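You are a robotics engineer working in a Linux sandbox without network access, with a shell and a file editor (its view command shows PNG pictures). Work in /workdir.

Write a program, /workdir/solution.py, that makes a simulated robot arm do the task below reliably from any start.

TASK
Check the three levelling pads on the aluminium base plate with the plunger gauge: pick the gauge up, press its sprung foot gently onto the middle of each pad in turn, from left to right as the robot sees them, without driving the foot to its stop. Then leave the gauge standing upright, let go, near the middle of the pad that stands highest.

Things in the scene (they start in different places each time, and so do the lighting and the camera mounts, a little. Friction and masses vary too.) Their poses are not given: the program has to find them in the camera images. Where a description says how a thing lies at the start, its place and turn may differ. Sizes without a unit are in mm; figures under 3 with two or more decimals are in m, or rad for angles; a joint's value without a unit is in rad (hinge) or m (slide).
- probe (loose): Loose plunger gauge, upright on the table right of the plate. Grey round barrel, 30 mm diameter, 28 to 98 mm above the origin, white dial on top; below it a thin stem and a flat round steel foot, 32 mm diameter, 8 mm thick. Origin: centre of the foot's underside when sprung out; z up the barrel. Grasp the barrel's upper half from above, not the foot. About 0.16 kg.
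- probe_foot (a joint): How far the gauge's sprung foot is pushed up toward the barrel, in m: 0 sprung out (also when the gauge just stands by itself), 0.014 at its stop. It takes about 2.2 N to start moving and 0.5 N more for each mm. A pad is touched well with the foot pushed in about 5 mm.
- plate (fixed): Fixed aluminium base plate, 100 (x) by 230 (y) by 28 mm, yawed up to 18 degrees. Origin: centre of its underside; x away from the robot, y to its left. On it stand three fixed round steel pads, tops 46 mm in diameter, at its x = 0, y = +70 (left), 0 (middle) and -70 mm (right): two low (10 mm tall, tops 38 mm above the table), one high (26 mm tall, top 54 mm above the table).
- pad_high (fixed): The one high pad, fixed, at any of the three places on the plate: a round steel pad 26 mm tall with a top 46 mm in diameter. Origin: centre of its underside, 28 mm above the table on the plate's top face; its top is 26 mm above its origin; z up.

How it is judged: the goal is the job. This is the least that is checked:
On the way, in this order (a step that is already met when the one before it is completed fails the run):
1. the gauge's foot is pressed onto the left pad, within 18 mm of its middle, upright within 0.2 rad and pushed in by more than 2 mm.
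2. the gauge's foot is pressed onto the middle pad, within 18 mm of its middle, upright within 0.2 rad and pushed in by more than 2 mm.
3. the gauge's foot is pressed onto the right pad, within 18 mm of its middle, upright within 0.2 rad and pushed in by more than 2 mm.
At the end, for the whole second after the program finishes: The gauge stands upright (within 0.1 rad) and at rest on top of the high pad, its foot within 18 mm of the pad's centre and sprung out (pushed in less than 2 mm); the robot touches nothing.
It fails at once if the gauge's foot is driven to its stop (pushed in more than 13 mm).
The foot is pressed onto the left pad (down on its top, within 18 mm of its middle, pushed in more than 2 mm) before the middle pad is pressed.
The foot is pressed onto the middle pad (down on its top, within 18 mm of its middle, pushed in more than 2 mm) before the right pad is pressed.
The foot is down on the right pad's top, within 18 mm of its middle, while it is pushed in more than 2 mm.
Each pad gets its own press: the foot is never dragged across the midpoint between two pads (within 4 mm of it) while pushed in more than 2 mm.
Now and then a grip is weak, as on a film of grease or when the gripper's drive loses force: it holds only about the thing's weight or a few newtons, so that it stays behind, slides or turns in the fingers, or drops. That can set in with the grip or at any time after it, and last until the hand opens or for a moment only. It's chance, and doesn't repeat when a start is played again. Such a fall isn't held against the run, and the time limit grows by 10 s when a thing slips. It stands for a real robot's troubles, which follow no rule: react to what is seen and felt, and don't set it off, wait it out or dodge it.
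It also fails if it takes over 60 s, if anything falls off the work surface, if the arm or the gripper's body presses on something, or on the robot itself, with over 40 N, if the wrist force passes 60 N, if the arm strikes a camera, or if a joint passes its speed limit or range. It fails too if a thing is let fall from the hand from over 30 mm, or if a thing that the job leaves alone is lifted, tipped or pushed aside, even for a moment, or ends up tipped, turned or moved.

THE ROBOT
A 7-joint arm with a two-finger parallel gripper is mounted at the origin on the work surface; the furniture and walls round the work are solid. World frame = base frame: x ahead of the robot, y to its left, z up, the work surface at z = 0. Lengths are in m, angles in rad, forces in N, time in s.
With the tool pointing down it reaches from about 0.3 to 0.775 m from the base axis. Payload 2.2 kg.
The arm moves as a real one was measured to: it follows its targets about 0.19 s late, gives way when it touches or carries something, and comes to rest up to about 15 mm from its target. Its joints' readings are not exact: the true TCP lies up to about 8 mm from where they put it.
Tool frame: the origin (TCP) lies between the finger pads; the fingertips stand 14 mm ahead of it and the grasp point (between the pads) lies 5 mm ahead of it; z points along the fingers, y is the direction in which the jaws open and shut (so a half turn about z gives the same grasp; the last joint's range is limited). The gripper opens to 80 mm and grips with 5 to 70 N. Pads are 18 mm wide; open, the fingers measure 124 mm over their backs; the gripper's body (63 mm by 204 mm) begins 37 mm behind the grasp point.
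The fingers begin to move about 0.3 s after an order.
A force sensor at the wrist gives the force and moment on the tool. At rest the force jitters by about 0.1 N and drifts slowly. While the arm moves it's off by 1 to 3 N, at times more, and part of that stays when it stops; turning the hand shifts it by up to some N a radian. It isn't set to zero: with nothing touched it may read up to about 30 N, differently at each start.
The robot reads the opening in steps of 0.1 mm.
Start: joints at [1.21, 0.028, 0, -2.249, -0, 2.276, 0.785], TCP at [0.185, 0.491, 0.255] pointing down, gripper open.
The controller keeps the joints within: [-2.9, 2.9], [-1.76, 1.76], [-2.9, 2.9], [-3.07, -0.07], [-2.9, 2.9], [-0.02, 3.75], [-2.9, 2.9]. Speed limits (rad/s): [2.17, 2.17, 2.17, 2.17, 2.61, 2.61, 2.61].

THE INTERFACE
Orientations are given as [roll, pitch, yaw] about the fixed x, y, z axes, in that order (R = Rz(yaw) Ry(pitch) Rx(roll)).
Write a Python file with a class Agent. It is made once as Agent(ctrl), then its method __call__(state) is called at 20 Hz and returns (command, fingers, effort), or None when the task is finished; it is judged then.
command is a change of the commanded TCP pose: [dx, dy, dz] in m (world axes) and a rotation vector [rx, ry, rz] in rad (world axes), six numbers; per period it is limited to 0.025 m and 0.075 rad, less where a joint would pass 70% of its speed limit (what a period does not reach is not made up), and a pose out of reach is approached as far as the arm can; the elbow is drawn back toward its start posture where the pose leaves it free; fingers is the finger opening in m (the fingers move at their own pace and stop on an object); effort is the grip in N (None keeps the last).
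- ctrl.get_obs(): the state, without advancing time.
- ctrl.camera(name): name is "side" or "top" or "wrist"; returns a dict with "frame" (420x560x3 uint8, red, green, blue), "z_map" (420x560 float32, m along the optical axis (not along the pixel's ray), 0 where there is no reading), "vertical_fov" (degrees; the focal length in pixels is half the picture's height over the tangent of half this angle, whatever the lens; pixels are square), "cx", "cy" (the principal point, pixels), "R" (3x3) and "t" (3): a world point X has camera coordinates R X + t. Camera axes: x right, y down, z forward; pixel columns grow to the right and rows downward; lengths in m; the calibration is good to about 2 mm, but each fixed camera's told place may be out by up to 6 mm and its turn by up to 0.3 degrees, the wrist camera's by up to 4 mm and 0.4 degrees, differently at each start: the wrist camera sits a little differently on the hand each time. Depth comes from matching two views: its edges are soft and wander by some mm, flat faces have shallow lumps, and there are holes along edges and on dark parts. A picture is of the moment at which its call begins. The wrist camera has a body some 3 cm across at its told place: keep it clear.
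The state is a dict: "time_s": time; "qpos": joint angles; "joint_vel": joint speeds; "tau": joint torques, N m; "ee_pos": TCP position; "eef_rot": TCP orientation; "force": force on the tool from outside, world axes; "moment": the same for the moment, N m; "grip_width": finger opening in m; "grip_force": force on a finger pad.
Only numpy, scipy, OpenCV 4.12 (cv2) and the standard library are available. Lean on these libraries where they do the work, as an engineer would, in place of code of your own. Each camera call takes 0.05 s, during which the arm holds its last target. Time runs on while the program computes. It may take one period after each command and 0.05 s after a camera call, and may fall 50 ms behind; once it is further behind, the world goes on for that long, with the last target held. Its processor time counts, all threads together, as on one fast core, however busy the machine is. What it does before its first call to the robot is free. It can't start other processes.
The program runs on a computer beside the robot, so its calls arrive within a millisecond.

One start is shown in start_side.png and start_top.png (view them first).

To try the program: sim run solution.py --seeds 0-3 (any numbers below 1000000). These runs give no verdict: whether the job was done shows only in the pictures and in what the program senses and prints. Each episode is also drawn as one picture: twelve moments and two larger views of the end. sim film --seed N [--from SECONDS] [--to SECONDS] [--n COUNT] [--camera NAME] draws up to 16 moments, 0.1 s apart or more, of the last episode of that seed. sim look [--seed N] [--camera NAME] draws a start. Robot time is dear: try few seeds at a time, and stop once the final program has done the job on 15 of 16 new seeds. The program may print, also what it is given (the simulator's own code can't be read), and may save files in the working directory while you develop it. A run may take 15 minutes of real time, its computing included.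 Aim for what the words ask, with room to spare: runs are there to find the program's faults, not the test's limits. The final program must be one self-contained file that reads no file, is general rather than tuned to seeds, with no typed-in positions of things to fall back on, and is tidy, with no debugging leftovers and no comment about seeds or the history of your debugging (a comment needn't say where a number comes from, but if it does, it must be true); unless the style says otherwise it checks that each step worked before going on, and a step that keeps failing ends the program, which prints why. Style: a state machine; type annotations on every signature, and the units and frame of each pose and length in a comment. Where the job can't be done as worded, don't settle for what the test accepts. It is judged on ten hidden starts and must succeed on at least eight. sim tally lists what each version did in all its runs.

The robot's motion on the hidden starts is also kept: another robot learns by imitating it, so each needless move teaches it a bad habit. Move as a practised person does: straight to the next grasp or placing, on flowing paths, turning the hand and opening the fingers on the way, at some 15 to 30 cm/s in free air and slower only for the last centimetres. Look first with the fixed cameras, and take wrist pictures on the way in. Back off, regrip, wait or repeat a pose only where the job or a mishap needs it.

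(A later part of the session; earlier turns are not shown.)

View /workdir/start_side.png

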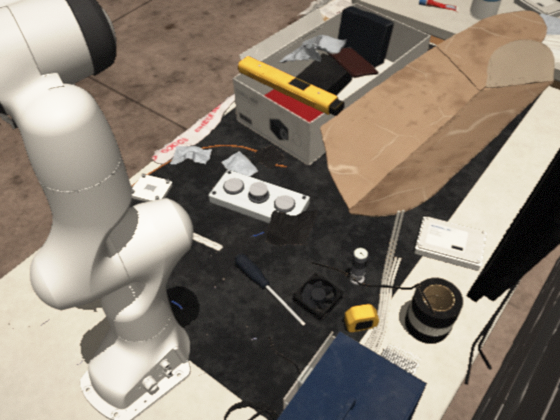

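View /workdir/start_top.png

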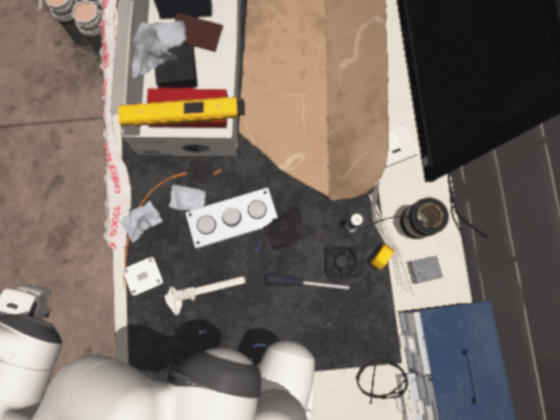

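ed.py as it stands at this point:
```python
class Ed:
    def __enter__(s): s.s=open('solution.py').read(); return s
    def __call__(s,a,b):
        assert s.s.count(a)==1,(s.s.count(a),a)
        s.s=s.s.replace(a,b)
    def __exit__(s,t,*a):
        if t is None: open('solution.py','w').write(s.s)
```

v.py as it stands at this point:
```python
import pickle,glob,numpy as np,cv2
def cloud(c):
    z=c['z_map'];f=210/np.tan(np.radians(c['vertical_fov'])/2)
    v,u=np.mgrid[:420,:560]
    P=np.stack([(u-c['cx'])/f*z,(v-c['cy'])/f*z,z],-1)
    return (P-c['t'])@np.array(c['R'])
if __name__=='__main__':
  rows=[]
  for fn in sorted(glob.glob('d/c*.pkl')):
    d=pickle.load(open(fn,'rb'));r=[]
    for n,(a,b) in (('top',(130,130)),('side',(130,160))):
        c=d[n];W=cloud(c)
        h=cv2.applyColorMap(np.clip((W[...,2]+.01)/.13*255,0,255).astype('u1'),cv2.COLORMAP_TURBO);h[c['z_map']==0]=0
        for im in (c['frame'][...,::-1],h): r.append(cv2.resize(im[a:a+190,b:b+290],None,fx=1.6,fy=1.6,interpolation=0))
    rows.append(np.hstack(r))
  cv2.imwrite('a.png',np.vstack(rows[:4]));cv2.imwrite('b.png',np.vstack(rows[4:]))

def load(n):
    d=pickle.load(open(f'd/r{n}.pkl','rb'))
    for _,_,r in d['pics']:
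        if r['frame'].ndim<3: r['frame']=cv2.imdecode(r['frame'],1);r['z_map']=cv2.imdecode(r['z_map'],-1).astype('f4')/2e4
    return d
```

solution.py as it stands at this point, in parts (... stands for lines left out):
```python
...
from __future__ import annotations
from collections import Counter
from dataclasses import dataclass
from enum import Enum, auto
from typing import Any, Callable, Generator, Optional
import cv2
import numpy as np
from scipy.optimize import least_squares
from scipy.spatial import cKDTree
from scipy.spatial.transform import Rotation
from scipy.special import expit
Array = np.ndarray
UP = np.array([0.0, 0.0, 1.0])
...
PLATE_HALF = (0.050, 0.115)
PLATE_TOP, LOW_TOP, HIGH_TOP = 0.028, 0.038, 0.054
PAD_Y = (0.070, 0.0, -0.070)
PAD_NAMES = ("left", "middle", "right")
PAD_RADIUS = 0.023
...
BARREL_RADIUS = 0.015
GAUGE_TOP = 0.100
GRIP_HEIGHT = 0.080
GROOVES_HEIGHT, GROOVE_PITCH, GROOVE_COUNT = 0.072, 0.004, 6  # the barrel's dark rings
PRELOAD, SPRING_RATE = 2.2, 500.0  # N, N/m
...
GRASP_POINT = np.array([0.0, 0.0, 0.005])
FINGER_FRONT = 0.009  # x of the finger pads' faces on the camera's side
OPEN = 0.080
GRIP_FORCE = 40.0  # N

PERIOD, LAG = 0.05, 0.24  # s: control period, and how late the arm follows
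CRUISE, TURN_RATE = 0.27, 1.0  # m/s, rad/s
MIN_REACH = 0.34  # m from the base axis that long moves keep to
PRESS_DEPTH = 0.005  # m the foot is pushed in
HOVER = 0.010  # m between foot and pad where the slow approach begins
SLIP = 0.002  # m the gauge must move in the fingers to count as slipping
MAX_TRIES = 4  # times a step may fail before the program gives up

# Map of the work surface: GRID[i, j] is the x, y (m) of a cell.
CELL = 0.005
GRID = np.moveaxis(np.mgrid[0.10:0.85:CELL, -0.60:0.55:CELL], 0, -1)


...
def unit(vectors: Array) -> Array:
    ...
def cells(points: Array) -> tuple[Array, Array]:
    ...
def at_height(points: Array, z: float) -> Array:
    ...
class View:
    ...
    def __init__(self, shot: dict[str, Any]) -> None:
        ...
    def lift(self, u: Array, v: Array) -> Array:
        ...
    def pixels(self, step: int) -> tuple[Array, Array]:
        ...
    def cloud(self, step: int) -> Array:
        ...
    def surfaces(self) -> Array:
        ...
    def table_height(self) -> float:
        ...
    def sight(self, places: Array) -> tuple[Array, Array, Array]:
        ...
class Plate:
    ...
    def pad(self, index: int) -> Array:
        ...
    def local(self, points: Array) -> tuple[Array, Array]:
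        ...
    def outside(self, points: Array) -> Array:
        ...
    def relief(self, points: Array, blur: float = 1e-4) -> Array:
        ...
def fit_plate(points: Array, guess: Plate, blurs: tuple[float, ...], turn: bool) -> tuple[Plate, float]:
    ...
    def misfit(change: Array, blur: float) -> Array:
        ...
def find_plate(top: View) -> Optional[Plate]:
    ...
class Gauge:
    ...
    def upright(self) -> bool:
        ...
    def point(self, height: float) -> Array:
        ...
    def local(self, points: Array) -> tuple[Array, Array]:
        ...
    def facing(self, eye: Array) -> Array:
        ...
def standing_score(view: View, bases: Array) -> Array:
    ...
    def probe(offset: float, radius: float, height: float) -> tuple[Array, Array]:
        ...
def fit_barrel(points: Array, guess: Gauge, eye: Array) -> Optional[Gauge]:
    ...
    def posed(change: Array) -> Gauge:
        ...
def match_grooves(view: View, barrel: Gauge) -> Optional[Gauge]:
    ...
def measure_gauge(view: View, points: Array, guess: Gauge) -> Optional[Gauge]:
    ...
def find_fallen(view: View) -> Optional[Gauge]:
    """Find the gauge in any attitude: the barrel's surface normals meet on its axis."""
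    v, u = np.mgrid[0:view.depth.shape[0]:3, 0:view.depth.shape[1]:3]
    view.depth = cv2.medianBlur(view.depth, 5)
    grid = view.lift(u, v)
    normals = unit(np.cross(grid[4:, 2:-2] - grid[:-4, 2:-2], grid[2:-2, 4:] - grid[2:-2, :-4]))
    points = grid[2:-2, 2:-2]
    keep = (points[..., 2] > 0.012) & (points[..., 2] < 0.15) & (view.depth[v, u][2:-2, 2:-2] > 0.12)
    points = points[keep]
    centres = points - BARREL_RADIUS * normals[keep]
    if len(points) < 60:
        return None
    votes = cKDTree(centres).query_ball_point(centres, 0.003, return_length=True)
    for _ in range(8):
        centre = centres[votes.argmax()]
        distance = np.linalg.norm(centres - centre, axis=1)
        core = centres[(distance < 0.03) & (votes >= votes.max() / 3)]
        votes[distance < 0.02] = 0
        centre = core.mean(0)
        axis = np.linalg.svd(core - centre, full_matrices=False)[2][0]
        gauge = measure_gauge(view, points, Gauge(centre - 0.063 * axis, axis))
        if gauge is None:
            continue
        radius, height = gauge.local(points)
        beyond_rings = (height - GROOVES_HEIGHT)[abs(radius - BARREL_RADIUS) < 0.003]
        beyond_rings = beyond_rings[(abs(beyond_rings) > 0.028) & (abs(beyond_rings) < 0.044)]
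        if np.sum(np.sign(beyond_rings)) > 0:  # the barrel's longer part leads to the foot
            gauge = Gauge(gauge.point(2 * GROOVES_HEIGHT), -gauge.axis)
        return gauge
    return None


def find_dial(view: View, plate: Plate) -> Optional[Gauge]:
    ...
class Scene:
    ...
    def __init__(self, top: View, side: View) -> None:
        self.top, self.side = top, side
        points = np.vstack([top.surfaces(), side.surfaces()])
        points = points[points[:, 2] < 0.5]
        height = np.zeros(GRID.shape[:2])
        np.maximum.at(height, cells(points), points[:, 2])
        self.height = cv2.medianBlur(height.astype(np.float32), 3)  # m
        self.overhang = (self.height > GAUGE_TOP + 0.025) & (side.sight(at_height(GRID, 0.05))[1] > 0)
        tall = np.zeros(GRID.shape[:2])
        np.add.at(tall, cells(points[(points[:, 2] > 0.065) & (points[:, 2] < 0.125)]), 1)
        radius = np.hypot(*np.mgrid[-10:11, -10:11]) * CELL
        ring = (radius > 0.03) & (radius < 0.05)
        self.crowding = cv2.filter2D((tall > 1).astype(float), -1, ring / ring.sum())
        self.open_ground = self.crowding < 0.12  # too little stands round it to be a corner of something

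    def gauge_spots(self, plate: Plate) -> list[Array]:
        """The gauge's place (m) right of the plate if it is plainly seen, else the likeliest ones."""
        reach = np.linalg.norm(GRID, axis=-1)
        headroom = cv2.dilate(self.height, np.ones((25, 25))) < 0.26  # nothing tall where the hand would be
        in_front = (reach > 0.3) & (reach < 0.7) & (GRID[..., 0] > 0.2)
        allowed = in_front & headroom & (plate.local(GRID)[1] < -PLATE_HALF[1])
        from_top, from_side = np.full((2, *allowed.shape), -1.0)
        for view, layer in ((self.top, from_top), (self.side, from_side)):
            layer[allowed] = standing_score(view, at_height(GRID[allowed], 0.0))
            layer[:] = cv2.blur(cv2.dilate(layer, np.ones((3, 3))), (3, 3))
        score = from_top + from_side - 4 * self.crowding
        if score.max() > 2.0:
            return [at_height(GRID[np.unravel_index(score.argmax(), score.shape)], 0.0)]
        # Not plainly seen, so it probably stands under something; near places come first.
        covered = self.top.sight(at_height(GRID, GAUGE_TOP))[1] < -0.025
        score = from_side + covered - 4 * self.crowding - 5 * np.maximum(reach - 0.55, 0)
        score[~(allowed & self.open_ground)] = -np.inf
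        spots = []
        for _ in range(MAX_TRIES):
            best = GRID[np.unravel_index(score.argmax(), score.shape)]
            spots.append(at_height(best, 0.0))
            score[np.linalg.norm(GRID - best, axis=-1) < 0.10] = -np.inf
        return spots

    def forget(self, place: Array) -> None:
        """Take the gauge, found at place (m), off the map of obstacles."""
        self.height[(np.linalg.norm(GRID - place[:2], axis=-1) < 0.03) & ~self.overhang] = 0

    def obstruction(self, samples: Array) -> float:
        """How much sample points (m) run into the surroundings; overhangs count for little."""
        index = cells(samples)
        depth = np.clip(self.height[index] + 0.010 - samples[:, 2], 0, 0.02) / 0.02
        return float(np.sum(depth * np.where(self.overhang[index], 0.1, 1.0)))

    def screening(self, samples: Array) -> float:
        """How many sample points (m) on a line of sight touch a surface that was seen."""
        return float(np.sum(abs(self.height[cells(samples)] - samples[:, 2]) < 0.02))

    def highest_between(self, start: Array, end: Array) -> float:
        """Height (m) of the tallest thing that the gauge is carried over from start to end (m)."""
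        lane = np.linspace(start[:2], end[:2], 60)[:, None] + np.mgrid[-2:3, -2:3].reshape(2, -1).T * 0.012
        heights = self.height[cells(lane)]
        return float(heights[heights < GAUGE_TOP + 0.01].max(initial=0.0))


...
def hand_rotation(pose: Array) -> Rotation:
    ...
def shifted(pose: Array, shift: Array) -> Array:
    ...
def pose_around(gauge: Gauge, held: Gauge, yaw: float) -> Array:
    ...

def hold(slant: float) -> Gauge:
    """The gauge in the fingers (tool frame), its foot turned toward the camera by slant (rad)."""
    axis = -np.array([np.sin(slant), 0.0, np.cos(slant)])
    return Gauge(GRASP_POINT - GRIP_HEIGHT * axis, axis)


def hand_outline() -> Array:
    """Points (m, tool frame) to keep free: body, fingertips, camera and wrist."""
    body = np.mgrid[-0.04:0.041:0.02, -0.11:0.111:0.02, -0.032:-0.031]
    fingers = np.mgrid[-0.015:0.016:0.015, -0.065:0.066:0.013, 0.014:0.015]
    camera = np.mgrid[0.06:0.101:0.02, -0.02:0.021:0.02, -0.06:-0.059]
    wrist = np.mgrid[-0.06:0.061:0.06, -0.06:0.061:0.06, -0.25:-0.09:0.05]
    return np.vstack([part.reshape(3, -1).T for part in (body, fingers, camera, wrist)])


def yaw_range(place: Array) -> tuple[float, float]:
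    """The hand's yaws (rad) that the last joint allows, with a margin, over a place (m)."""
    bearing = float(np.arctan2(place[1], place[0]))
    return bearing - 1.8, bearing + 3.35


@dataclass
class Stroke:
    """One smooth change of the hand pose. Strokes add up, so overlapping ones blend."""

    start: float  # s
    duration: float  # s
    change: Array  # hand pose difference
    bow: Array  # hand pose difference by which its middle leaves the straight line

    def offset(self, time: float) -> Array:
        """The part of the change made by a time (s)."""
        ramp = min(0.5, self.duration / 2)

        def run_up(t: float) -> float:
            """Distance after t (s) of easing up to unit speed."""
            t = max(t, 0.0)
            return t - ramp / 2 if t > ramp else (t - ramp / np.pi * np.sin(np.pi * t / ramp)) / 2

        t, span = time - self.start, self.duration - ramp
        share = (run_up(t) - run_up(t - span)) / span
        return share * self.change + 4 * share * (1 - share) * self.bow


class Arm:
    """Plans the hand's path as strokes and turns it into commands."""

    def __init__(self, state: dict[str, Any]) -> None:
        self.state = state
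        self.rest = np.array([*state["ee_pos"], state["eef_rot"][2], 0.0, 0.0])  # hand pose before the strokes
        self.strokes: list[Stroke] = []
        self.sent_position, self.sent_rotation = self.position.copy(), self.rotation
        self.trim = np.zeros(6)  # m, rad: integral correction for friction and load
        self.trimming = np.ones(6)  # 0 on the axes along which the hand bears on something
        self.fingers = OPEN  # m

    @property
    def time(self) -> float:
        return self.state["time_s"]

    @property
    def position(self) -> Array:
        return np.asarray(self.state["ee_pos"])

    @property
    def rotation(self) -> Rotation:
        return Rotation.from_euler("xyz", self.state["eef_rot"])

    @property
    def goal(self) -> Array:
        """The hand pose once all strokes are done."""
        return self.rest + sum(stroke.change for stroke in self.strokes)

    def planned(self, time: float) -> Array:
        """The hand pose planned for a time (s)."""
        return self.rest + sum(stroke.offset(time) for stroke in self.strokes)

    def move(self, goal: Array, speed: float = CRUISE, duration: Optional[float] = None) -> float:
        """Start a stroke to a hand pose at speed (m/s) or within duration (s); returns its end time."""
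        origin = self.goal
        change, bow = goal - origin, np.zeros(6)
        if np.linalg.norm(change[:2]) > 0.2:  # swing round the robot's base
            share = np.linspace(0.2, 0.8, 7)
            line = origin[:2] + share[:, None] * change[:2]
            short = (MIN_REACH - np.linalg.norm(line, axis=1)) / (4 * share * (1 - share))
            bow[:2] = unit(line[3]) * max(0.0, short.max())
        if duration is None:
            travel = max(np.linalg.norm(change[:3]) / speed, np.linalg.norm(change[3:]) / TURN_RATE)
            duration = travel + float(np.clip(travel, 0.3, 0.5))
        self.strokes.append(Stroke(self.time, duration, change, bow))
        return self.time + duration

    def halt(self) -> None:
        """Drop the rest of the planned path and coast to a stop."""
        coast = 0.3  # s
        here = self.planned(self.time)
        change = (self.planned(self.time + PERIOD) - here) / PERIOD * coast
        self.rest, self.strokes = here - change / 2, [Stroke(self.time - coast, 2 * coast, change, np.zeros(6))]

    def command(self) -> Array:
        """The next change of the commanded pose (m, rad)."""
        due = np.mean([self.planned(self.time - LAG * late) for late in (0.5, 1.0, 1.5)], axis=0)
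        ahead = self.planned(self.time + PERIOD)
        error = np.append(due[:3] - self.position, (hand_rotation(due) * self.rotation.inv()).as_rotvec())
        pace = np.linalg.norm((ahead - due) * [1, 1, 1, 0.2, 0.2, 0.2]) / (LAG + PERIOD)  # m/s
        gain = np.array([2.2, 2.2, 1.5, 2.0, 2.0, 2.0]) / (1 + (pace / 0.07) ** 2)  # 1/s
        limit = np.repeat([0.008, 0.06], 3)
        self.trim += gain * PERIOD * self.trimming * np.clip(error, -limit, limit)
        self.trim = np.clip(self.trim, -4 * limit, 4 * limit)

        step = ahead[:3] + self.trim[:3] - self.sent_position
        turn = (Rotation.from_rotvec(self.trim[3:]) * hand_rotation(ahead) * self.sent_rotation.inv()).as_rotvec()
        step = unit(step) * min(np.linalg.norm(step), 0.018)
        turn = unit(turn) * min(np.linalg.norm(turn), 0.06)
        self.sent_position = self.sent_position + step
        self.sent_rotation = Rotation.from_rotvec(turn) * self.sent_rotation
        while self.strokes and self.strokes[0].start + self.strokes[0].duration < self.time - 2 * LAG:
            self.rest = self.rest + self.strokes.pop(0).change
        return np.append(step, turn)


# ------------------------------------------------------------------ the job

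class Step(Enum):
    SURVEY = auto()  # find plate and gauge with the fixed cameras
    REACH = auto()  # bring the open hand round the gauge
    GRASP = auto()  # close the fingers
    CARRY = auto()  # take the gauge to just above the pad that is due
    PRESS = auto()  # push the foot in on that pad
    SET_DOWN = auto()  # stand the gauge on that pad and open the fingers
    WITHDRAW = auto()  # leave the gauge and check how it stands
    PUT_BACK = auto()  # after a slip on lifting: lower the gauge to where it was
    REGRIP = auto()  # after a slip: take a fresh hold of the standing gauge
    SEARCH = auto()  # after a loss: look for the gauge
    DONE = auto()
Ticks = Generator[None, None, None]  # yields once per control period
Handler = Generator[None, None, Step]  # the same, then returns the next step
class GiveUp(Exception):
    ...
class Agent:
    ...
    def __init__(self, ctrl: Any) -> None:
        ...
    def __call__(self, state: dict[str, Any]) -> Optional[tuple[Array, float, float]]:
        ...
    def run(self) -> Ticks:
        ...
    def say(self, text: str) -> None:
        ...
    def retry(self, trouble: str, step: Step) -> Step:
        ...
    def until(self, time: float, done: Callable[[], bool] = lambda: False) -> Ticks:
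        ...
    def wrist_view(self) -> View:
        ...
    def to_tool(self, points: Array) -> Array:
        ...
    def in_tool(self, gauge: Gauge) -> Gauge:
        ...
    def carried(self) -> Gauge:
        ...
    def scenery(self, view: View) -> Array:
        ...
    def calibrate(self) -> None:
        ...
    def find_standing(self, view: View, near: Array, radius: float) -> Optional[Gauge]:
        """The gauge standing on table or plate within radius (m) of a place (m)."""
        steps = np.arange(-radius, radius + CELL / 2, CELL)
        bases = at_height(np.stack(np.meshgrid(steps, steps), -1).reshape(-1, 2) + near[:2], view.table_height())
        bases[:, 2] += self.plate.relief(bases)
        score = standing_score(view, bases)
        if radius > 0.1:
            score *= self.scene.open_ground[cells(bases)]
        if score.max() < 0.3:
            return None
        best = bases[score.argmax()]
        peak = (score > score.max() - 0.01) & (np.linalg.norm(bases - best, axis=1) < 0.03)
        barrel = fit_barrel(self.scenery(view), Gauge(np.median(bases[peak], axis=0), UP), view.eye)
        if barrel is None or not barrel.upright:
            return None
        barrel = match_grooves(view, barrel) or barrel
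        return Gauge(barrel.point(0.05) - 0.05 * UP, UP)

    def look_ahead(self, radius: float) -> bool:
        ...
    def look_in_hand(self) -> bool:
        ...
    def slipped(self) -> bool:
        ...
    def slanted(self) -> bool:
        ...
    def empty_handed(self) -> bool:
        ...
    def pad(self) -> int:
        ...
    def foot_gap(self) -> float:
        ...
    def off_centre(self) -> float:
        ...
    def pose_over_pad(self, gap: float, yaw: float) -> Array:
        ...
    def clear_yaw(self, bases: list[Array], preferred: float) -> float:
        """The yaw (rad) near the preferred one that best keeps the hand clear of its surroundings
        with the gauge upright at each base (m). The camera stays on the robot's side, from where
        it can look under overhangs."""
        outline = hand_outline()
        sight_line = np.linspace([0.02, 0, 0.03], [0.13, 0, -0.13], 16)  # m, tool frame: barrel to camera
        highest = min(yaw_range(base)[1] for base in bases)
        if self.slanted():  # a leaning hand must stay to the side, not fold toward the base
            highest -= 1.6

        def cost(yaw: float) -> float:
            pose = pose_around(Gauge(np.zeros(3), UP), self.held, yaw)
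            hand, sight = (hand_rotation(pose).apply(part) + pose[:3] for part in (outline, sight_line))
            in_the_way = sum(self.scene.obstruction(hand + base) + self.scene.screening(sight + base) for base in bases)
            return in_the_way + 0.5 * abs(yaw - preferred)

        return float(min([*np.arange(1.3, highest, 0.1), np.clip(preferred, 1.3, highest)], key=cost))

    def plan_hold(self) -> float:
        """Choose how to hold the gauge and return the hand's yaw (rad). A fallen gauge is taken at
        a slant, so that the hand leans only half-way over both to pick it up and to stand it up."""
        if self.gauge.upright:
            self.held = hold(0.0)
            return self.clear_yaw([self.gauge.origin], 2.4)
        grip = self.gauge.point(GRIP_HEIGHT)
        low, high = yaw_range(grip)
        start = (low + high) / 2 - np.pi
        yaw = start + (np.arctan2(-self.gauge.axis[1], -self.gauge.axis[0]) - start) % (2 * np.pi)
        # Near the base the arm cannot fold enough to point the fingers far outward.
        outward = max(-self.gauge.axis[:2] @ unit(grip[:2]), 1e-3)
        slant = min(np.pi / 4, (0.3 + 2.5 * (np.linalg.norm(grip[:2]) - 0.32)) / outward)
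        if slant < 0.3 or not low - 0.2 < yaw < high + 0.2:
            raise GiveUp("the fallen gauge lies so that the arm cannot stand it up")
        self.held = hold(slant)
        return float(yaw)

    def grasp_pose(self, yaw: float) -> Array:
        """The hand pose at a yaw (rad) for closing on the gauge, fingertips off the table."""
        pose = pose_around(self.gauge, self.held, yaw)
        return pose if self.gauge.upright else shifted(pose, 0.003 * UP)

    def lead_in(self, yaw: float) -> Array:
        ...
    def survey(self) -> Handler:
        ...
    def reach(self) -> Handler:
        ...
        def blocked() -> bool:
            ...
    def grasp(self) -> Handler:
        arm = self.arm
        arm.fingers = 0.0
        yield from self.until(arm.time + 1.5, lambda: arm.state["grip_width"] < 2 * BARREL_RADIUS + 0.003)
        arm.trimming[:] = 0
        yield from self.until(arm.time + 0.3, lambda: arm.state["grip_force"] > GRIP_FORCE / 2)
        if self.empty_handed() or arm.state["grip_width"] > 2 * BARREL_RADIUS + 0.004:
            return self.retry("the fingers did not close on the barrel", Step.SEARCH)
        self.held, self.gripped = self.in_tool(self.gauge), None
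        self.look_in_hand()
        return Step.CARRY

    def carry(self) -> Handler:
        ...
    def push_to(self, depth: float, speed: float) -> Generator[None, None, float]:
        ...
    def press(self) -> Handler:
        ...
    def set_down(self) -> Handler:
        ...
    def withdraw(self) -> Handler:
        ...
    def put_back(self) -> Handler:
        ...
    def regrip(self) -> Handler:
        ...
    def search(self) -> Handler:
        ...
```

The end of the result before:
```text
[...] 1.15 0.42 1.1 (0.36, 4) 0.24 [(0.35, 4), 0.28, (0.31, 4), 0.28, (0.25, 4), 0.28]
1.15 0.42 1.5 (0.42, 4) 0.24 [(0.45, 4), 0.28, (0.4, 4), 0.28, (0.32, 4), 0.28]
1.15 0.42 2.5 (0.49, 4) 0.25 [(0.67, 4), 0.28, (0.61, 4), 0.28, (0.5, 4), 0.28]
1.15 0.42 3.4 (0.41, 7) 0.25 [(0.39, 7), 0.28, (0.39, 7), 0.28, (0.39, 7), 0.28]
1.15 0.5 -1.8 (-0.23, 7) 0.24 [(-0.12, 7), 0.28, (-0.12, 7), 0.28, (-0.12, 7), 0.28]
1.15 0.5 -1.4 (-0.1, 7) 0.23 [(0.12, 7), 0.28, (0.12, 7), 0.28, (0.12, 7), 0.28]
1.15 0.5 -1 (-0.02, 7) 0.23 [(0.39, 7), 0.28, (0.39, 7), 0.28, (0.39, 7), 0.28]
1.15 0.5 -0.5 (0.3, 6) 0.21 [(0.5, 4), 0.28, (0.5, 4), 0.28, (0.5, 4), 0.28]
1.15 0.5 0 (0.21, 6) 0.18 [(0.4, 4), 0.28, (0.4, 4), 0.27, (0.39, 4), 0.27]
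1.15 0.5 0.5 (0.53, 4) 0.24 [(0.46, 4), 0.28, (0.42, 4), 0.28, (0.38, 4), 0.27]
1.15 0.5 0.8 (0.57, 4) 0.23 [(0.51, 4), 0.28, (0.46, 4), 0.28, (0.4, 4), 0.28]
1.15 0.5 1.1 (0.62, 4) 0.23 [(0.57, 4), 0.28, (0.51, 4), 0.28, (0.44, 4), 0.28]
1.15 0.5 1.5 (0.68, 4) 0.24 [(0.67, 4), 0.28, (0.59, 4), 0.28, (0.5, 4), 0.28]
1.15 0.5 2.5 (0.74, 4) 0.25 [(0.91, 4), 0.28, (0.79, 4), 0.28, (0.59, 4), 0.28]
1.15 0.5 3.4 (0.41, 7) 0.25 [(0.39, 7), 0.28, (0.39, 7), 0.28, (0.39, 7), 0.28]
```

```bash
cd /workdir; python3 - <<'E'
from ed import Ed
with Ed() as rep:
    rep('''        self.open_ground = self.crowding < 0.12  # too little stands round it to be a corner of something
''','')
    rep('''        score = from_side + covered - 4 * self.crowding - 5 * np.maximum(reach - 0.55, 0)
        score[~(allowed & self.open_ground)] = -np.inf
''','''        score = from_side + covered - 8 * self.crowding - 5 * np.maximum(reach - 0.55, 0)
''')
    rep('''        if radius > 0.1:
            score *= self.scene.open_ground[cells(bases)]
''','')
    rep('''        barrel = match_grooves(view, barrel) or barrel
        return Gauge(barrel.point(0.05) - 0.05 * UP, UP)
''','''        ringed = match_grooves(view, barrel)
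        if ringed is None and radius > 0.1 and self.scene.crowding[cells(best)] > 0.07:
            return None  # it may be a corner of something bigger
        return Gauge((ringed or barrel).point(0.05) - 0.05 * UP, UP)
''')
    rep('''    def highest_between''','''    def free_place(self, near: Array) -> Array:
        """x and y (m) of a bare patch of table within easy reach, close to a place (m)."""
        room = cv2.distanceTransform((self.height < 0.016).astype(np.uint8), cv2.DIST_L2, 3) * CELL
        awkward = np.maximum(abs(np.linalg.norm(GRID, axis=-1) - 0.45) - 0.07, 0)
        score = 10 * (np.minimum(room, 0.065) - awkward) - np.linalg.norm(GRID - near[:2], axis=-1)
        return GRID[np.unravel_index(score.argmax(), score.shape)]

    def highest_between''')
    a=rep.s.index("    def plan_hold");b=rep.s.index("    def grasp_pose")
    rep.s=rep.s[:a]+'''    def plan_hold(self) -> float:
        """Choose how to hold the gauge and return the hand's yaw (rad).

        A fallen gauge is taken at a slant, so that the hand leans only half-way over both to pick
        it up and to stand it up. The wrist allows that if the foot points to the left or toward
        the robot; otherwise the gauge is first taken from straight above, to be turned."""
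        if self.gauge.upright:
            self.held = hold(0.0)
            return self.clear_yaw([self.gauge.origin], 2.4)
        low, high = yaw_range(self.gauge.point(GRIP_HEIGHT))
        heading = float(low + (np.arctan2(-self.gauge.axis[1], -self.gauge.axis[0]) - low) % (2 * np.pi))
        if heading > high:
            self.held = hold(-np.pi / 2)
            return heading - np.pi
        self.held = hold(np.pi / 4 if heading > high - 2.2 else np.pi / 2)
        return heading

'''+rep.s[b:]
    rep('''        self.held, self.gripped = self.in_tool(self.gauge), None
        self.look_in_hand()
''','''        self.held, self.gripped = self.in_tool(self.gauge), None
        if abs(self.held.axis[0]) > 0.9:
            return Step.TURN
        self.look_in_hand()
''')
    rep('''    DONE = auto()''','''    TURN = auto()  # lay a fallen gauge so that it can be stood up
    DONE = auto()''')
    rep.s+='''
    def turn(self) -> Handler:
        arm = self.arm
        arm.trimming[:] = 1
        middle = at_height(self.scene.free_place(self.gauge.origin), self.plate.pose[3] + BARREL_RADIUS + 0.002)
        foot_at_camera = self.held.axis[0] < 0
        heading = np.arctan2(middle[1], middle[0]) + (1.8 if foot_at_camera else 2.8)  # rad, of the foot
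        axis = -np.array([np.cos(heading), np.sin(heading), 0.0])
        self.gauge = Gauge(middle - GAUGE_TOP / 2 * axis, axis)
        laid = pose_around(self.gauge, self.held, heading if foot_at_camera else heading - np.pi)
        height = HIGH_TOP + 0.04  # m, of the TCP on the way
        yield from self.until(arm.move(shifted(arm.goal, (height - arm.goal[2]) * UP), speed=0.2) - 0.1)
        yield from self.until(arm.move(shifted(laid, (height - laid[2]) * UP)) - 0.2, self.empty_handed)
        if self.empty_handed():
            self.gauge = self.carried()
            return self.retry("the gauge fell", Step.SEARCH)
        yield from self.until(arm.move(laid, speed=0.12) + LAG)
        return self.retry("the fallen gauge had to be turned", Step.SEARCH)
'''
E
bash god.sh 2,13,20 1.2 | grep -v -E "KEY|hand .* True"
```

```text
seed 2: ran (27.14 s, 0.29 s of it while the program computed)
  peaks (forces smoothed over 0.04 s; joint_speed as a share of its limit): {'wrist_N': 4.09, 'joint_speed': 0.67}
  printed:
      0.0 s  SURVEY
      0.3 s  REACH
          ahead 2.89 False [ 385. -180.    0.] [0. 0. 1.]
          ahead 3.04 True [ 389.5 -194.4    2.7] [0. 0. 1.]
          ahead 3.79 True [ 390.9 -193.3    2.2] [0. 0. 1.]
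          ahead 4.19 True [ 391.7 -192.3    2. ] [0. 0. 1.]
      4.6 s  GRASP
      5.4 s  CARRY
          hand 7.34 False [ 1.   1.6 81.9] [ 0.01 -0.02 -1.  ] plate [ 539.9  210.2 -173.5    1.1] gap 77.2 g 24.2 0 yaw 2.50
      7.3 s  the gauge fell
      7.3 s  SEARCH
      9.4 s  REACH
          ahead 9.84 True [440.3 -72.4   4. ] [0. 0. 1.]
          ahead 10.69 True [439.6 -68.    3.1] [0. 0. 1.]
          ahead 11.09 False [439.6 -68.    3.1] [0. 0. 1.]
     11.2 s  GRASP
          hand 12.09 False [ 0.1 -0.  85.6] [ 0. -0. -1.] plate [ 539.9  210.2 -173.5    1.1] gap -36.0 g 29.4 30 yaw 2.50
     12.1 s  CARRY
     15.1 s  PRESS
     16.6 s  left pad checked: foot in 4.9 mm, 4.1 N, 2.1 mm from the middle
     16.6 s  CARRY
     17.7 s  PRESS
     19.6 s  middle pad checked: foot in 5.1 mm, 4.6 N, 3.2 mm from the middle
     19.6 s  CARRY
     20.9 s  PRESS
     22.3 s  right pad checked: foot in 4.9 mm, 5.2 N, 0.9 mm from the middle
     22.3 s  CARRY
     23.5 s  SET_DOWN
     24.8 s  WITHDRAW
          ahead 25.64 True [541.2 202.5  56. ] [0. 0. 1.]
     25.6 s  done: the gauge stands on the middle pad, 0.5 mm from the middle
seed 13: ran (25.84 s, 0.34 s of it while the program computed)
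  peaks (forces smoothed over 0.04 s; joint_speed as a share of its limit): {'wrist_N': 4.15, 'joint_speed': 0.66}
  printed:
      0.0 s  SURVEY
      0.4 s  REACH
          ahead 2.96 True [ 411.8 -178.5    4.3] [0. 0. 1.]
          ahead 3.76 True [ 413.1 -176.7    3.9] [0. 0. 1.]
          ahead 4.16 True [ 414.1 -176.     4.1] [0. 0. 1.]
      4.5 s  GRASP
      5.3 s  CARRY
          hand 7.21 False [ 0.9  1.9 80.9] [ 0.01 -0.02 -1.  ] plate [539.7  54.  -71.6   3.9] gap 61.3 g 24.2 0 yaw 2.70
      7.2 s  the gauge fell
      7.2 s  SEARCH
      9.4 s  REACH
          ahead 9.91 True [461.8 -56.3   5.7] [0. 0. 1.]
          ahead 10.76 True [462.9 -53.8   3.7] [0. 0. 1.]
          ahead 11.16 True [463.  -53.    3.8] [0. 0. 1.]
     11.4 s  GRASP
     12.2 s  CARRY
     14.1 s  PRESS
     15.3 s  left pad checked: foot in 4.8 mm, 5.0 N, 2.8 mm from the middle
     15.3 s  CARRY
     16.6 s  PRESS
     18.0 s  middle pad checked: foot in 4.9 mm, 5.0 N, 1.6 mm from the middle
     18.0 s  CARRY
     19.2 s  PRESS
     20.6 s  right pad checked: foot in 5.3 mm, 5.2 N, 1.3 mm from the middle
     20.6 s  CARRY
     22.2 s  SET_DOWN
     23.5 s  WITHDRAW
          ahead 24.31 True [541.4 125.7  59.3] [0. 0. 1.]
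     24.3 s  done: the gauge stands on the left pad, 2.0 mm from the middle
seed 20: stopped at 41.98 s: the force at the wrist passed 60 N (41.98 s, 0.14 s of it while the program computed)
  peaks (forces smoothed over 0.04 s; joint_speed as a share of its limit): {'wrist_N': 60.05, 'joint_speed': 0.65}
  printed:
      0.0 s  SURVEY
      0.3 s  REACH
          ahead 3.04 True [ 407.9 -201.2   -2.4] [0. 0. 1.]
          ahead 3.89 True [ 409.2 -199.1    4.1] [0. 0. 1.]
          ahead 4.29 True [ 409.8 -197.9    4.2] [0. 0. 1.]
      4.5 s  GRASP
      5.3 s  CARRY
          hand 7.24 False [ 1.   1.  81.7] [ 0.01 -0.01 -1.  ] plate [439.7 139.5  66.3   2.4] gap 68.8 g 29.1 0 yaw 2.80
          hand 7.34 False [ 1.   1.  81.7] [ 0.01 -0.01 -1.  ] plate [439.8 140.4  66.3   2.7] gap 68.6 g 19.3 0 yaw 2.80
      7.3 s  the gauge fell
      7.3 s  SEARCH
      9.4 s  REACH
          ahead 13.74 False [ 413.3 -224.2   19.5] [0.07 1.   0.03]
          ahead 15.04 False [ 413.3 -224.2   19.5] [0.07 1.   0.03]
          ahead 15.44 False [ 413.3 -224.2   19.5] [0.07 1.   0.03]
     15.4 s  GRASP
     16.4 s  TURN
     21.6 s  the fallen gauge had to be turned
     21.6 s  SEARCH
     25.1 s  REACH
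          ahead 29.49 True [ 378.7 -267.6   18.6] [ 0.13  0.99 -0.01]
          ahead 30.74 True [ 378.7 -267.1   18.1] [ 0.13  0.99 -0.01]
          ahead 31.14 True [ 378.7 -266.6   17.9] [ 0.13  0.99 -0.01]
     31.2 s  GRASP
     32.1 s  TURN
     36.8 s  the fallen gauge had to be turned
     36.8 s  SEARCH
     40.6 s  REACH
seed 2 drawn, picture: /workdir/pics/film_40_2.png
seed 13 drawn, picture: /workdir/pics/film_40_13.png
seed 20 drawn, picture: /workdir/pics/film_40_20.png
3 run
```

```bash
cd /workdir; ls -la d/r20.pkl; sim film --seed 20 --from 7 --to 42 --n 16 --camera top; sim film --seed 20 --from 14 --to 27 --n 16 --camera side
```

```text
-rw-r--r-- 1 agent agent 5653952 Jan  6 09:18 d/r20.pkl
picture: /workdir/pics/part_1_20.png
picture: /workdir/pics/part_2_20.png
```

View /workdir/pics/part_1_20.png

View /workdir/pics/part_2_20.png

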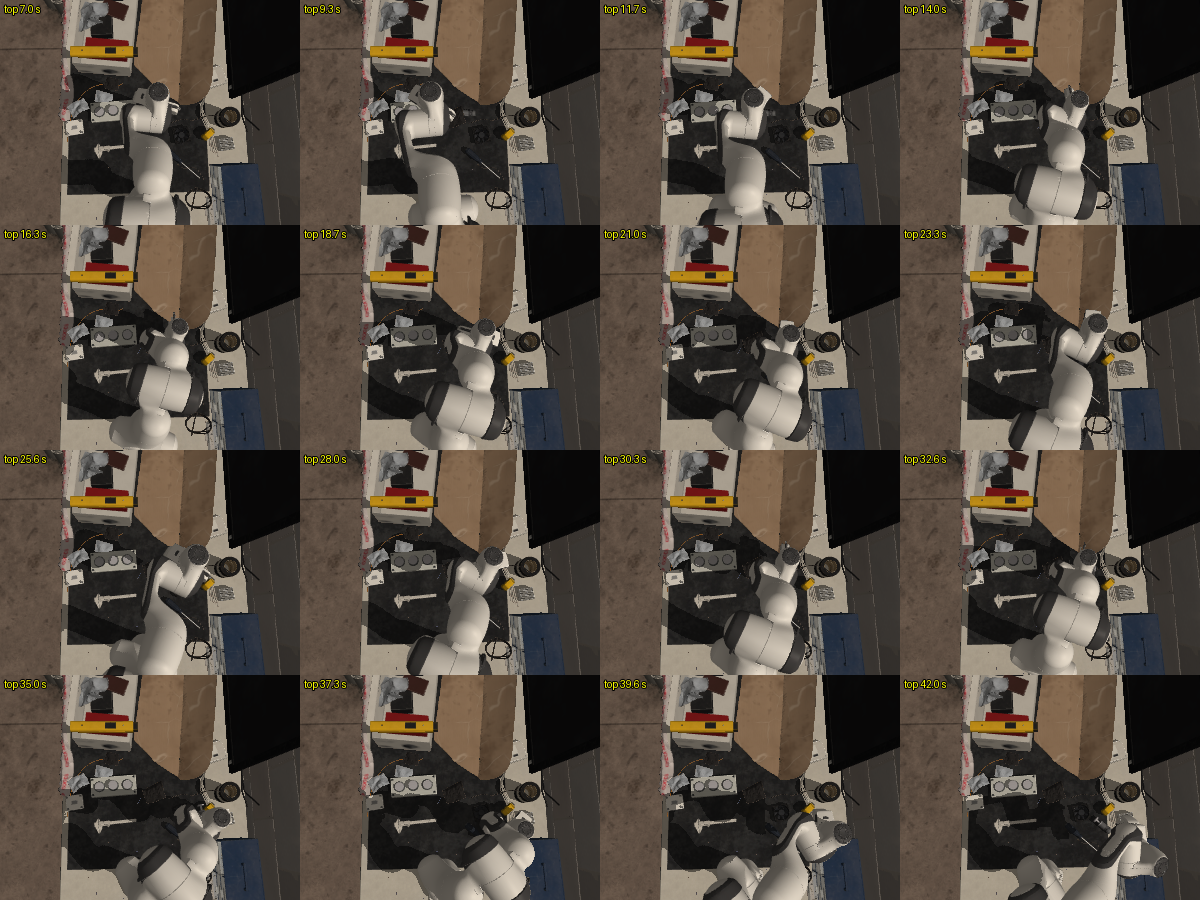

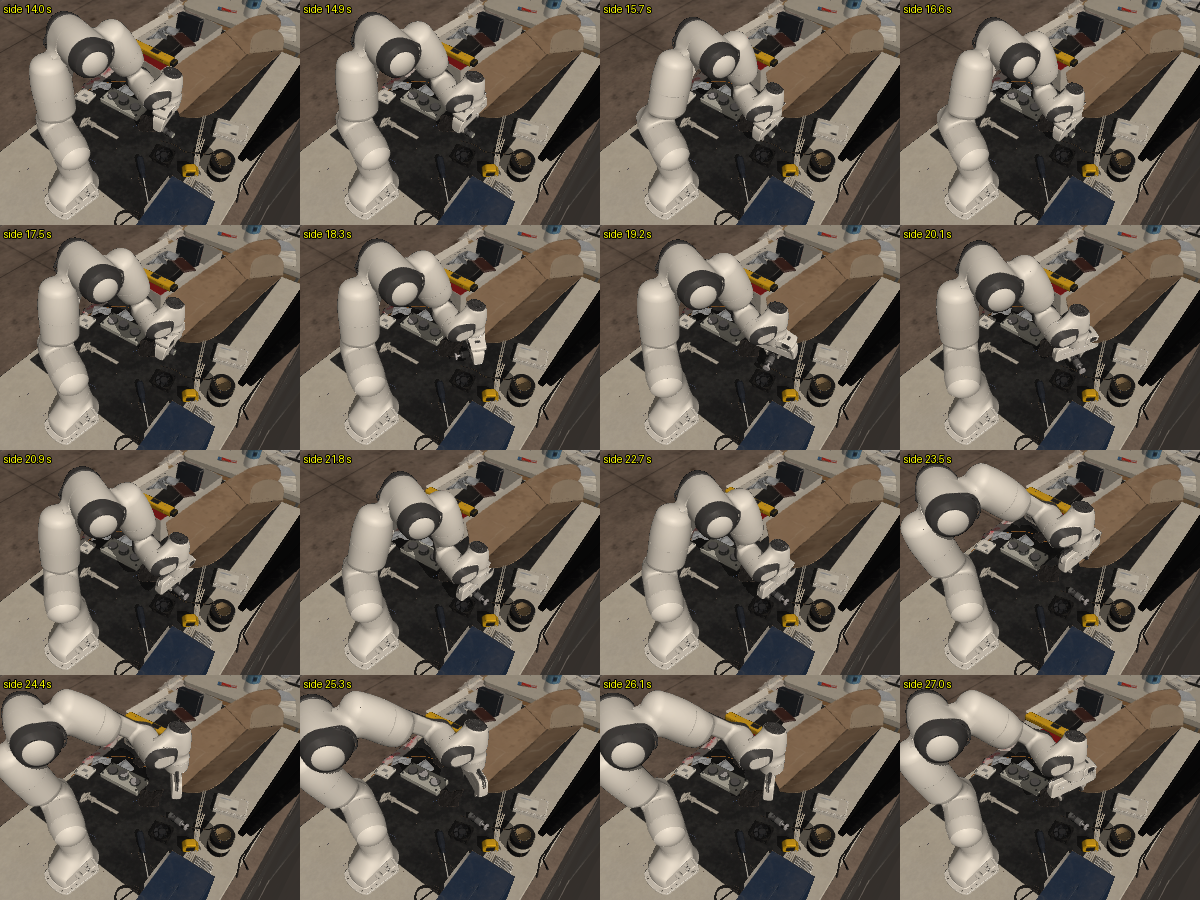

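```bash
cd /workdir; python3 - <<'E'
from ed import Ed
with Ed() as rep:
    a=rep.s.index("        radius, height = gauge.local(points)\n        beyond");b=rep.s.index("        return gauge\n    return None")
    rep.s=rep.s[:a]+'''        # Well beyond the rings there is barrel on the foot's side and nothing on the dial's.
        beyond = np.outer([-1, 1], np.linspace(0.034, 0.042, 5))[..., None] * gauge.axis
        behind = view.sight(gauge.point(GROOVES_HEIGHT) + beyond)[1]
        foot_side, dial_side = (abs(behind + BARREL_RADIUS) < 0.008).sum(1) - (behind > 0).sum(1)
        if foot_side == dial_side:
            continue
        if dial_side > foot_side:
            gauge = Gauge(gauge.point(2 * GROOVES_HEIGHT), -gauge.axis)
'''+rep.s[b:]
    a=rep.s.index("    def free_place");b=rep.s.index("    def highest_between")
    rep.s=rep.s[:a]+rep.s[b:]
    rep('''    def obstruction(self, samples: Array) -> float:
        """How much sample points (m) run into the surroundings; overhangs count for little."""
        index = cells(samples)
        depth = np.clip(self.height[index] + 0.010 - samples[:, 2], 0, 0.02) / 0.02
        return float(np.sum(depth * np.where(self.overhang[index], 0.1, 1.0)))
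''','''    def obstruction(self, samples: Array) -> Array:
        """How much each set of sample points (m) runs into things; overhangs count for little."""
        index = cells(samples)
        depth = np.clip(self.height[index] + 0.010 - np.maximum(samples[..., 2], 0.022), 0, 0.02) / 0.02
        return np.sum(depth * np.where(self.overhang[index], 0.1, 1.0), axis=-1)
''')
    rep('''def hand_outline() -> Array:
    """Points (m, tool frame) to keep free: body, fingertips, camera and wrist."""
''','''def hand_outline(pose: Array) -> Array:
    """Points (m) to keep free for a hand pose: body, fingertips, camera and wrist."""
''')
    rep('''    return np.vstack([part.reshape(3, -1).T for part in (body, fingers, camera, wrist)])''','''    in_tool_frame = np.vstack([part.reshape(3, -1).T for part in (body, fingers, camera, wrist)])
    return hand_rotation(pose).apply(in_tool_frame) + pose[:3]''')
    rep('''        outline = hand_outline()
''','')
    rep('''hand, sight = (hand_rotation(pose).apply(part) + pose[:3] for part in (outline, sight_line))''','''hand, sight = hand_outline(pose), hand_rotation(pose).apply(sight_line) + pose[:3]''')
    rep('''so that the hand leans only half-way over both to pick
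        it up and to stand it up. The wrist allows that if the foot points to the left or toward
        the robot; otherwise the gauge is first taken from straight above, to be turned."""''','''so that the hand leans one way to pick it up and the
        other way to stand it up. That needs room, and a foot that points to the left or toward
        the robot; otherwise the gauge is first taken from straight above, to be turned."""''')
    rep('''        self.held = hold(np.pi / 4 if heading > high - 2.2 else np.pi / 2)
        return heading
''','''        crowded = self.scene.obstruction(hand_outline(pose_around(self.gauge, hold(SLANT), heading))) > 2
        self.held = hold(np.pi / 2 if crowded or heading < high - 2.2 else SLANT)
        return heading

    def laying_place(self) -> tuple[Gauge, float]:
        """Where to lay the fallen gauge so that it can be taken at a slant, and its foot's heading (rad)."""
        places = GRID[::4, ::4].reshape(-1, 2)
        bearings = np.arctan2(places[:, 1], places[:, 0])
        options = []
        for heading in (1.8, 2.3, 2.8):
            axis = -np.array([np.cos(heading), np.sin(heading), 0.0])
            gauge = Gauge(-GRIP_HEIGHT * axis + (self.plate.pose[3] + BARREL_RADIUS + 0.002) * UP, axis)
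            body = np.linspace(gauge.point(-0.02), gauge.point(GAUGE_TOP + 0.02), 12)
            samples = np.vstack([hand_outline(pose_around(gauge, hold(SLANT), heading))]
                                + [body + aside * np.cross(UP, axis) for aside in (-0.025, 0.0, 0.025)])
            handy = (abs(np.linalg.norm(places, axis=1) - 0.44) < 0.08) & (abs(heading - bearings - 2.4) < 0.65)
            shifts = at_height(places[handy], 0.0)
            cost = self.scene.obstruction(samples + shifts[:, None])
            cost += 3 * np.linalg.norm(shifts - self.gauge.origin, axis=1)
            options.append((cost.min(), heading, Gauge(gauge.origin + shifts[cost.argmin()], axis)))
        _, heading, gauge = min(options)
        return gauge, heading
''')
    rep("abs(self.held.axis[0]) > 0.9:","abs(self.held.axis[0]) > 0.95:  # lying across the fingers")
    rep('''MAX_TRIES = 4''','''SLANT = 1.0  # rad between the fingers and a fallen gauge that is to be stood up
MAX_TRIES = 4''')
    a=rep.s.index("        middle = at_height(self.scene.free_place");b=rep.s.index("        height = HIGH_TOP + 0.04")
    rep.s=rep.s[:a]+'''        self.gauge, heading = self.laying_place()
        laid = pose_around(self.gauge, self.held, heading if self.held.axis[0] < 0 else heading - np.pi)
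'''+rep.s[b:]
E
cat > t6.py <<'E'
from v import *
from solution import *
import time
np.set_printoptions(precision=3,suppress=True)
for s in (20,13,2,4,7,10,14,16):
    d=load(s);T,S=[View(c) for n,_,c in d['pics'][:2]]
    for v in T,S: v.eye=v.eye-v.table_height()*UP
    A=Agent.__new__(Agent);A.scene=Scene(T,S);A.plate=Plate(*d['plate']);A.scene.forget(A.scene.gauge_spots(A.plate)[0]);A.gauge=Gauge(np.array([.41,-.1,.02]),np.array([0,1.,0]))
    t=time.time();A.gauge,h=A.laying_place();t=time.time()-t;y=A.plan_hold()
    print(s,A.gauge.point(.08),h,y,A.held.axis,A.scene.obstruction(hand_outline(pose_around(A.gauge,hold(SLANT),h))),t,A.plate.pose)
E
python3 t6.py
```

```text
20 [0.3  0.2  0.02] 2.8 2.8000000000000003 [-0.841 -0.    -0.54 ] 0.0 0.006902217864990234 [0.44  0.14  0.066 0.003]
13 [0.36  0.08  0.022] 2.3 2.3 [-0.841 -0.    -0.54 ] 0.00893701064111213 0.00719761848449707 [ 0.538  0.057 -0.072  0.005]
2 [ 0.34  -0.16   0.019] 1.8 1.8000000000000003 [-0.841 -0.    -0.54 ] 0.2 0.0074481964111328125 [ 0.542  0.203 -0.173  0.002]
4 [0.36  0.08  0.018] 2.3 2.3 [-0.841 -0.    -0.54 ] 0.16879559358304805 0.0076334476470947266 [ 0.475  0.241 -0.189  0.001]
7 [0.34  0.14  0.019] 2.8 2.8 [-0.841 -0.    -0.54 ] 0.0 0.0070950984954833984 [ 0.455  0.05  -0.108  0.002]
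10 [0.34  0.14  0.018] 2.8 2.8 [-0.841 -0.    -0.54 ] 0.0 0.007461071014404297 [ 0.448  0.052 -0.148  0.001]
14 [0.32  0.18  0.019] 2.8 2.8 [-0.841 -0.    -0.54 ] 0.0 0.007225990295410156 [0.489 0.187 0.202 0.002]
16 [0.4   0.12  0.022] 2.8 2.8 [-0.841 -0.    -0.54 ] 0.0 0.006789684295654297 [ 0.531  0.028 -0.054  0.005]
```

```bash
cd /workdir; bash god.sh 13,20,18 1.5 | grep -v -E "KEY|hand .* True"
```

```text
seed 13: ran (45.09 s, 0.34 s of it while the program computed)
  peaks (forces smoothed over 0.04 s; joint_speed as a share of its limit): {'wrist_N': 24.96, 'joint_speed': 0.66}
  printed:
      0.0 s  SURVEY
      0.3 s  REACH
          ahead 2.94 True [ 411.9 -178.4    4.3] [0. 0. 1.]
          ahead 3.74 True [ 413.1 -176.7    3.9] [0. 0. 1.]
          ahead 4.14 True [ 414.2 -176.     4.1] [0. 0. 1.]
      4.4 s  GRASP
      5.3 s  CARRY
          hand 7.49 False [ 1.2  2.3 84.2] [ 0.   -0.03 -1.  ] plate [538.8  55.9 -71.6   4.5] gap 56.7 g 24.2 0 yaw 2.70
      7.5 s  the gauge fell
      7.5 s  SEARCH
      9.5 s  REACH
          ahead 12.29 True [440.3  36.5  19. ] [-1.    0.08 -0.02]
          ahead 13.59 True [439.6  37.6  18.4] [-1.    0.08 -0.01]
          ahead 13.99 True [439.4  38.3  18.3] [-1.    0.08 -0.01]
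     14.1 s  GRASP
     14.9 s  TURN
     20.0 s  the fallen gauge had to be turned
     20.0 s  SEARCH
     22.3 s  REACH
          ahead 23.04 True [336.2 162.6  21.6] [ 0.94 -0.35 -0.04]
          ahead 24.34 True [335.1 161.1  20.5] [ 0.94 -0.33 -0.04]
          ahead 24.74 True [335.5 163.1  20.4] [ 0.94 -0.34 -0.04]
     24.8 s  GRASP
     25.7 s  CARRY
     26.8 s  the gauge slid on lifting
     26.8 s  PUT_BACK
     29.4 s  SEARCH
     32.5 s  REACH
          ahead 33.24 True [337.6 165.5  21.4] [ 0.93 -0.36 -0.04]
          ahead 34.54 True [336.4 164.6  20.5] [ 0.93 -0.35 -0.04]
          ahead 34.94 True [336.7 165.3  20.4] [ 0.94 -0.35 -0.04]
     35.0 s  GRASP
     35.9 s  CARRY
     39.5 s  PRESS
     40.5 s  the press on the left pad was too light
     40.5 s  PRESS
     41.5 s  the press on the left pad was too light
     41.5 s  PRESS
     42.4 s  the press on the left pad was too light
     42.4 s  PRESS
     43.5 s  giving up: the press on the left pad was too light, 4 times
seed 20: ran (16.49 s, 0.24 s of it while the program computed)
  peaks (forces smoothed over 0.04 s; joint_speed as a share of its limit): {'wrist_N': 2.59, 'joint_speed': 0.65}
  printed:
      0.0 s  SURVEY
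      0.3 s  REACH
          ahead 3.02 True [ 407.7 -201.     1.9] [0. 0. 1.]
          ahead 3.82 True [ 409.  -199.1    4. ] [0. 0. 1.]
          ahead 4.22 True [ 409.8 -198.     4.2] [0. 0. 1.]
      4.5 s  GRASP
      5.3 s  CARRY
          hand 7.52 False [ 0.8  1.7 84.5] [ 0.01 -0.02 -1.  ] plate [440.  139.7  66.3   3. ] gap 65.7 g 24.2 0 yaw 2.80
      7.5 s  the gauge fell
      7.5 s  SEARCH
     15.0 s  giving up: the gauge is nowhere to be seen
seed 18: ran (25.35 s, 0.3 s of it while the program computed)
  peaks (forces smoothed over 0.04 s; joint_speed as a share of its limit): {'wrist_N': 3.74, 'joint_speed': 0.65}
  printed:
      0.0 s  SURVEY
      0.4 s  REACH
          ahead 3.17 True [ 406.3 -248.2    5.8] [0. 0. 1.]
          ahead 4.02 True [ 408.6 -246.4    6. ] [0. 0. 1.]
          ahead 4.42 True [ 409.9 -245.5    5.2] [0. 0. 1.]
      4.7 s  GRASP
      5.6 s  CARRY
          hand 7.47 False [ 0.9  1.3 81.2] [ 0.01 -0.02 -1.  ] plate [ 475.4  254.3 -141.8    0.3] gap 69.5 g 31.5 0 yaw 2.80
          hand 7.77 False [ 0.9  1.3 81.2] [ 0.01 -0.02 -1.  ] plate [ 475.4  254.3 -141.8    0.3] gap 72.5 g 24.2 0 yaw 2.80
      7.8 s  the gauge fell
      7.8 s  SEARCH
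     10.0 s  REACH
          ahead 10.62 True [447.4  -5.9   7.2] [0. 0. 1.]
          ahead 11.47 True [447.8  -2.9   5.1] [0. 0. 1.]
          ahead 11.87 True [447.9  -2.3   4.7] [0. 0. 1.]
     12.1 s  GRASP
     13.0 s  CARRY
     15.5 s  PRESS
     16.8 s  left pad checked: foot in 4.7 mm, 4.6 N, 1.2 mm from the middle
     16.8 s  CARRY
     18.0 s  PRESS
     19.5 s  middle pad checked: foot in 4.6 mm, 4.3 N, 0.8 mm from the middle
     19.5 s  CARRY
     20.7 s  PRESS
     22.0 s  right pad checked: foot in 4.6 mm, 5.4 N, 1.4 mm from the middle
     22.0 s  SET_DOWN
     23.0 s  WITHDRAW
          ahead 23.87 True [471.7 173.6  59.3] [0. 0. 1.]
     23.9 s  done: the gauge stands on the right pad, 1.1 mm from the middle
seed 13 drawn, picture: /workdir/pics/film_43_13.png
seed 18 drawn, picture: /workdir/pics/film_43_18.png
seed 20 drawn, picture: /workdir/pics/film_43_20.png
3 run
```

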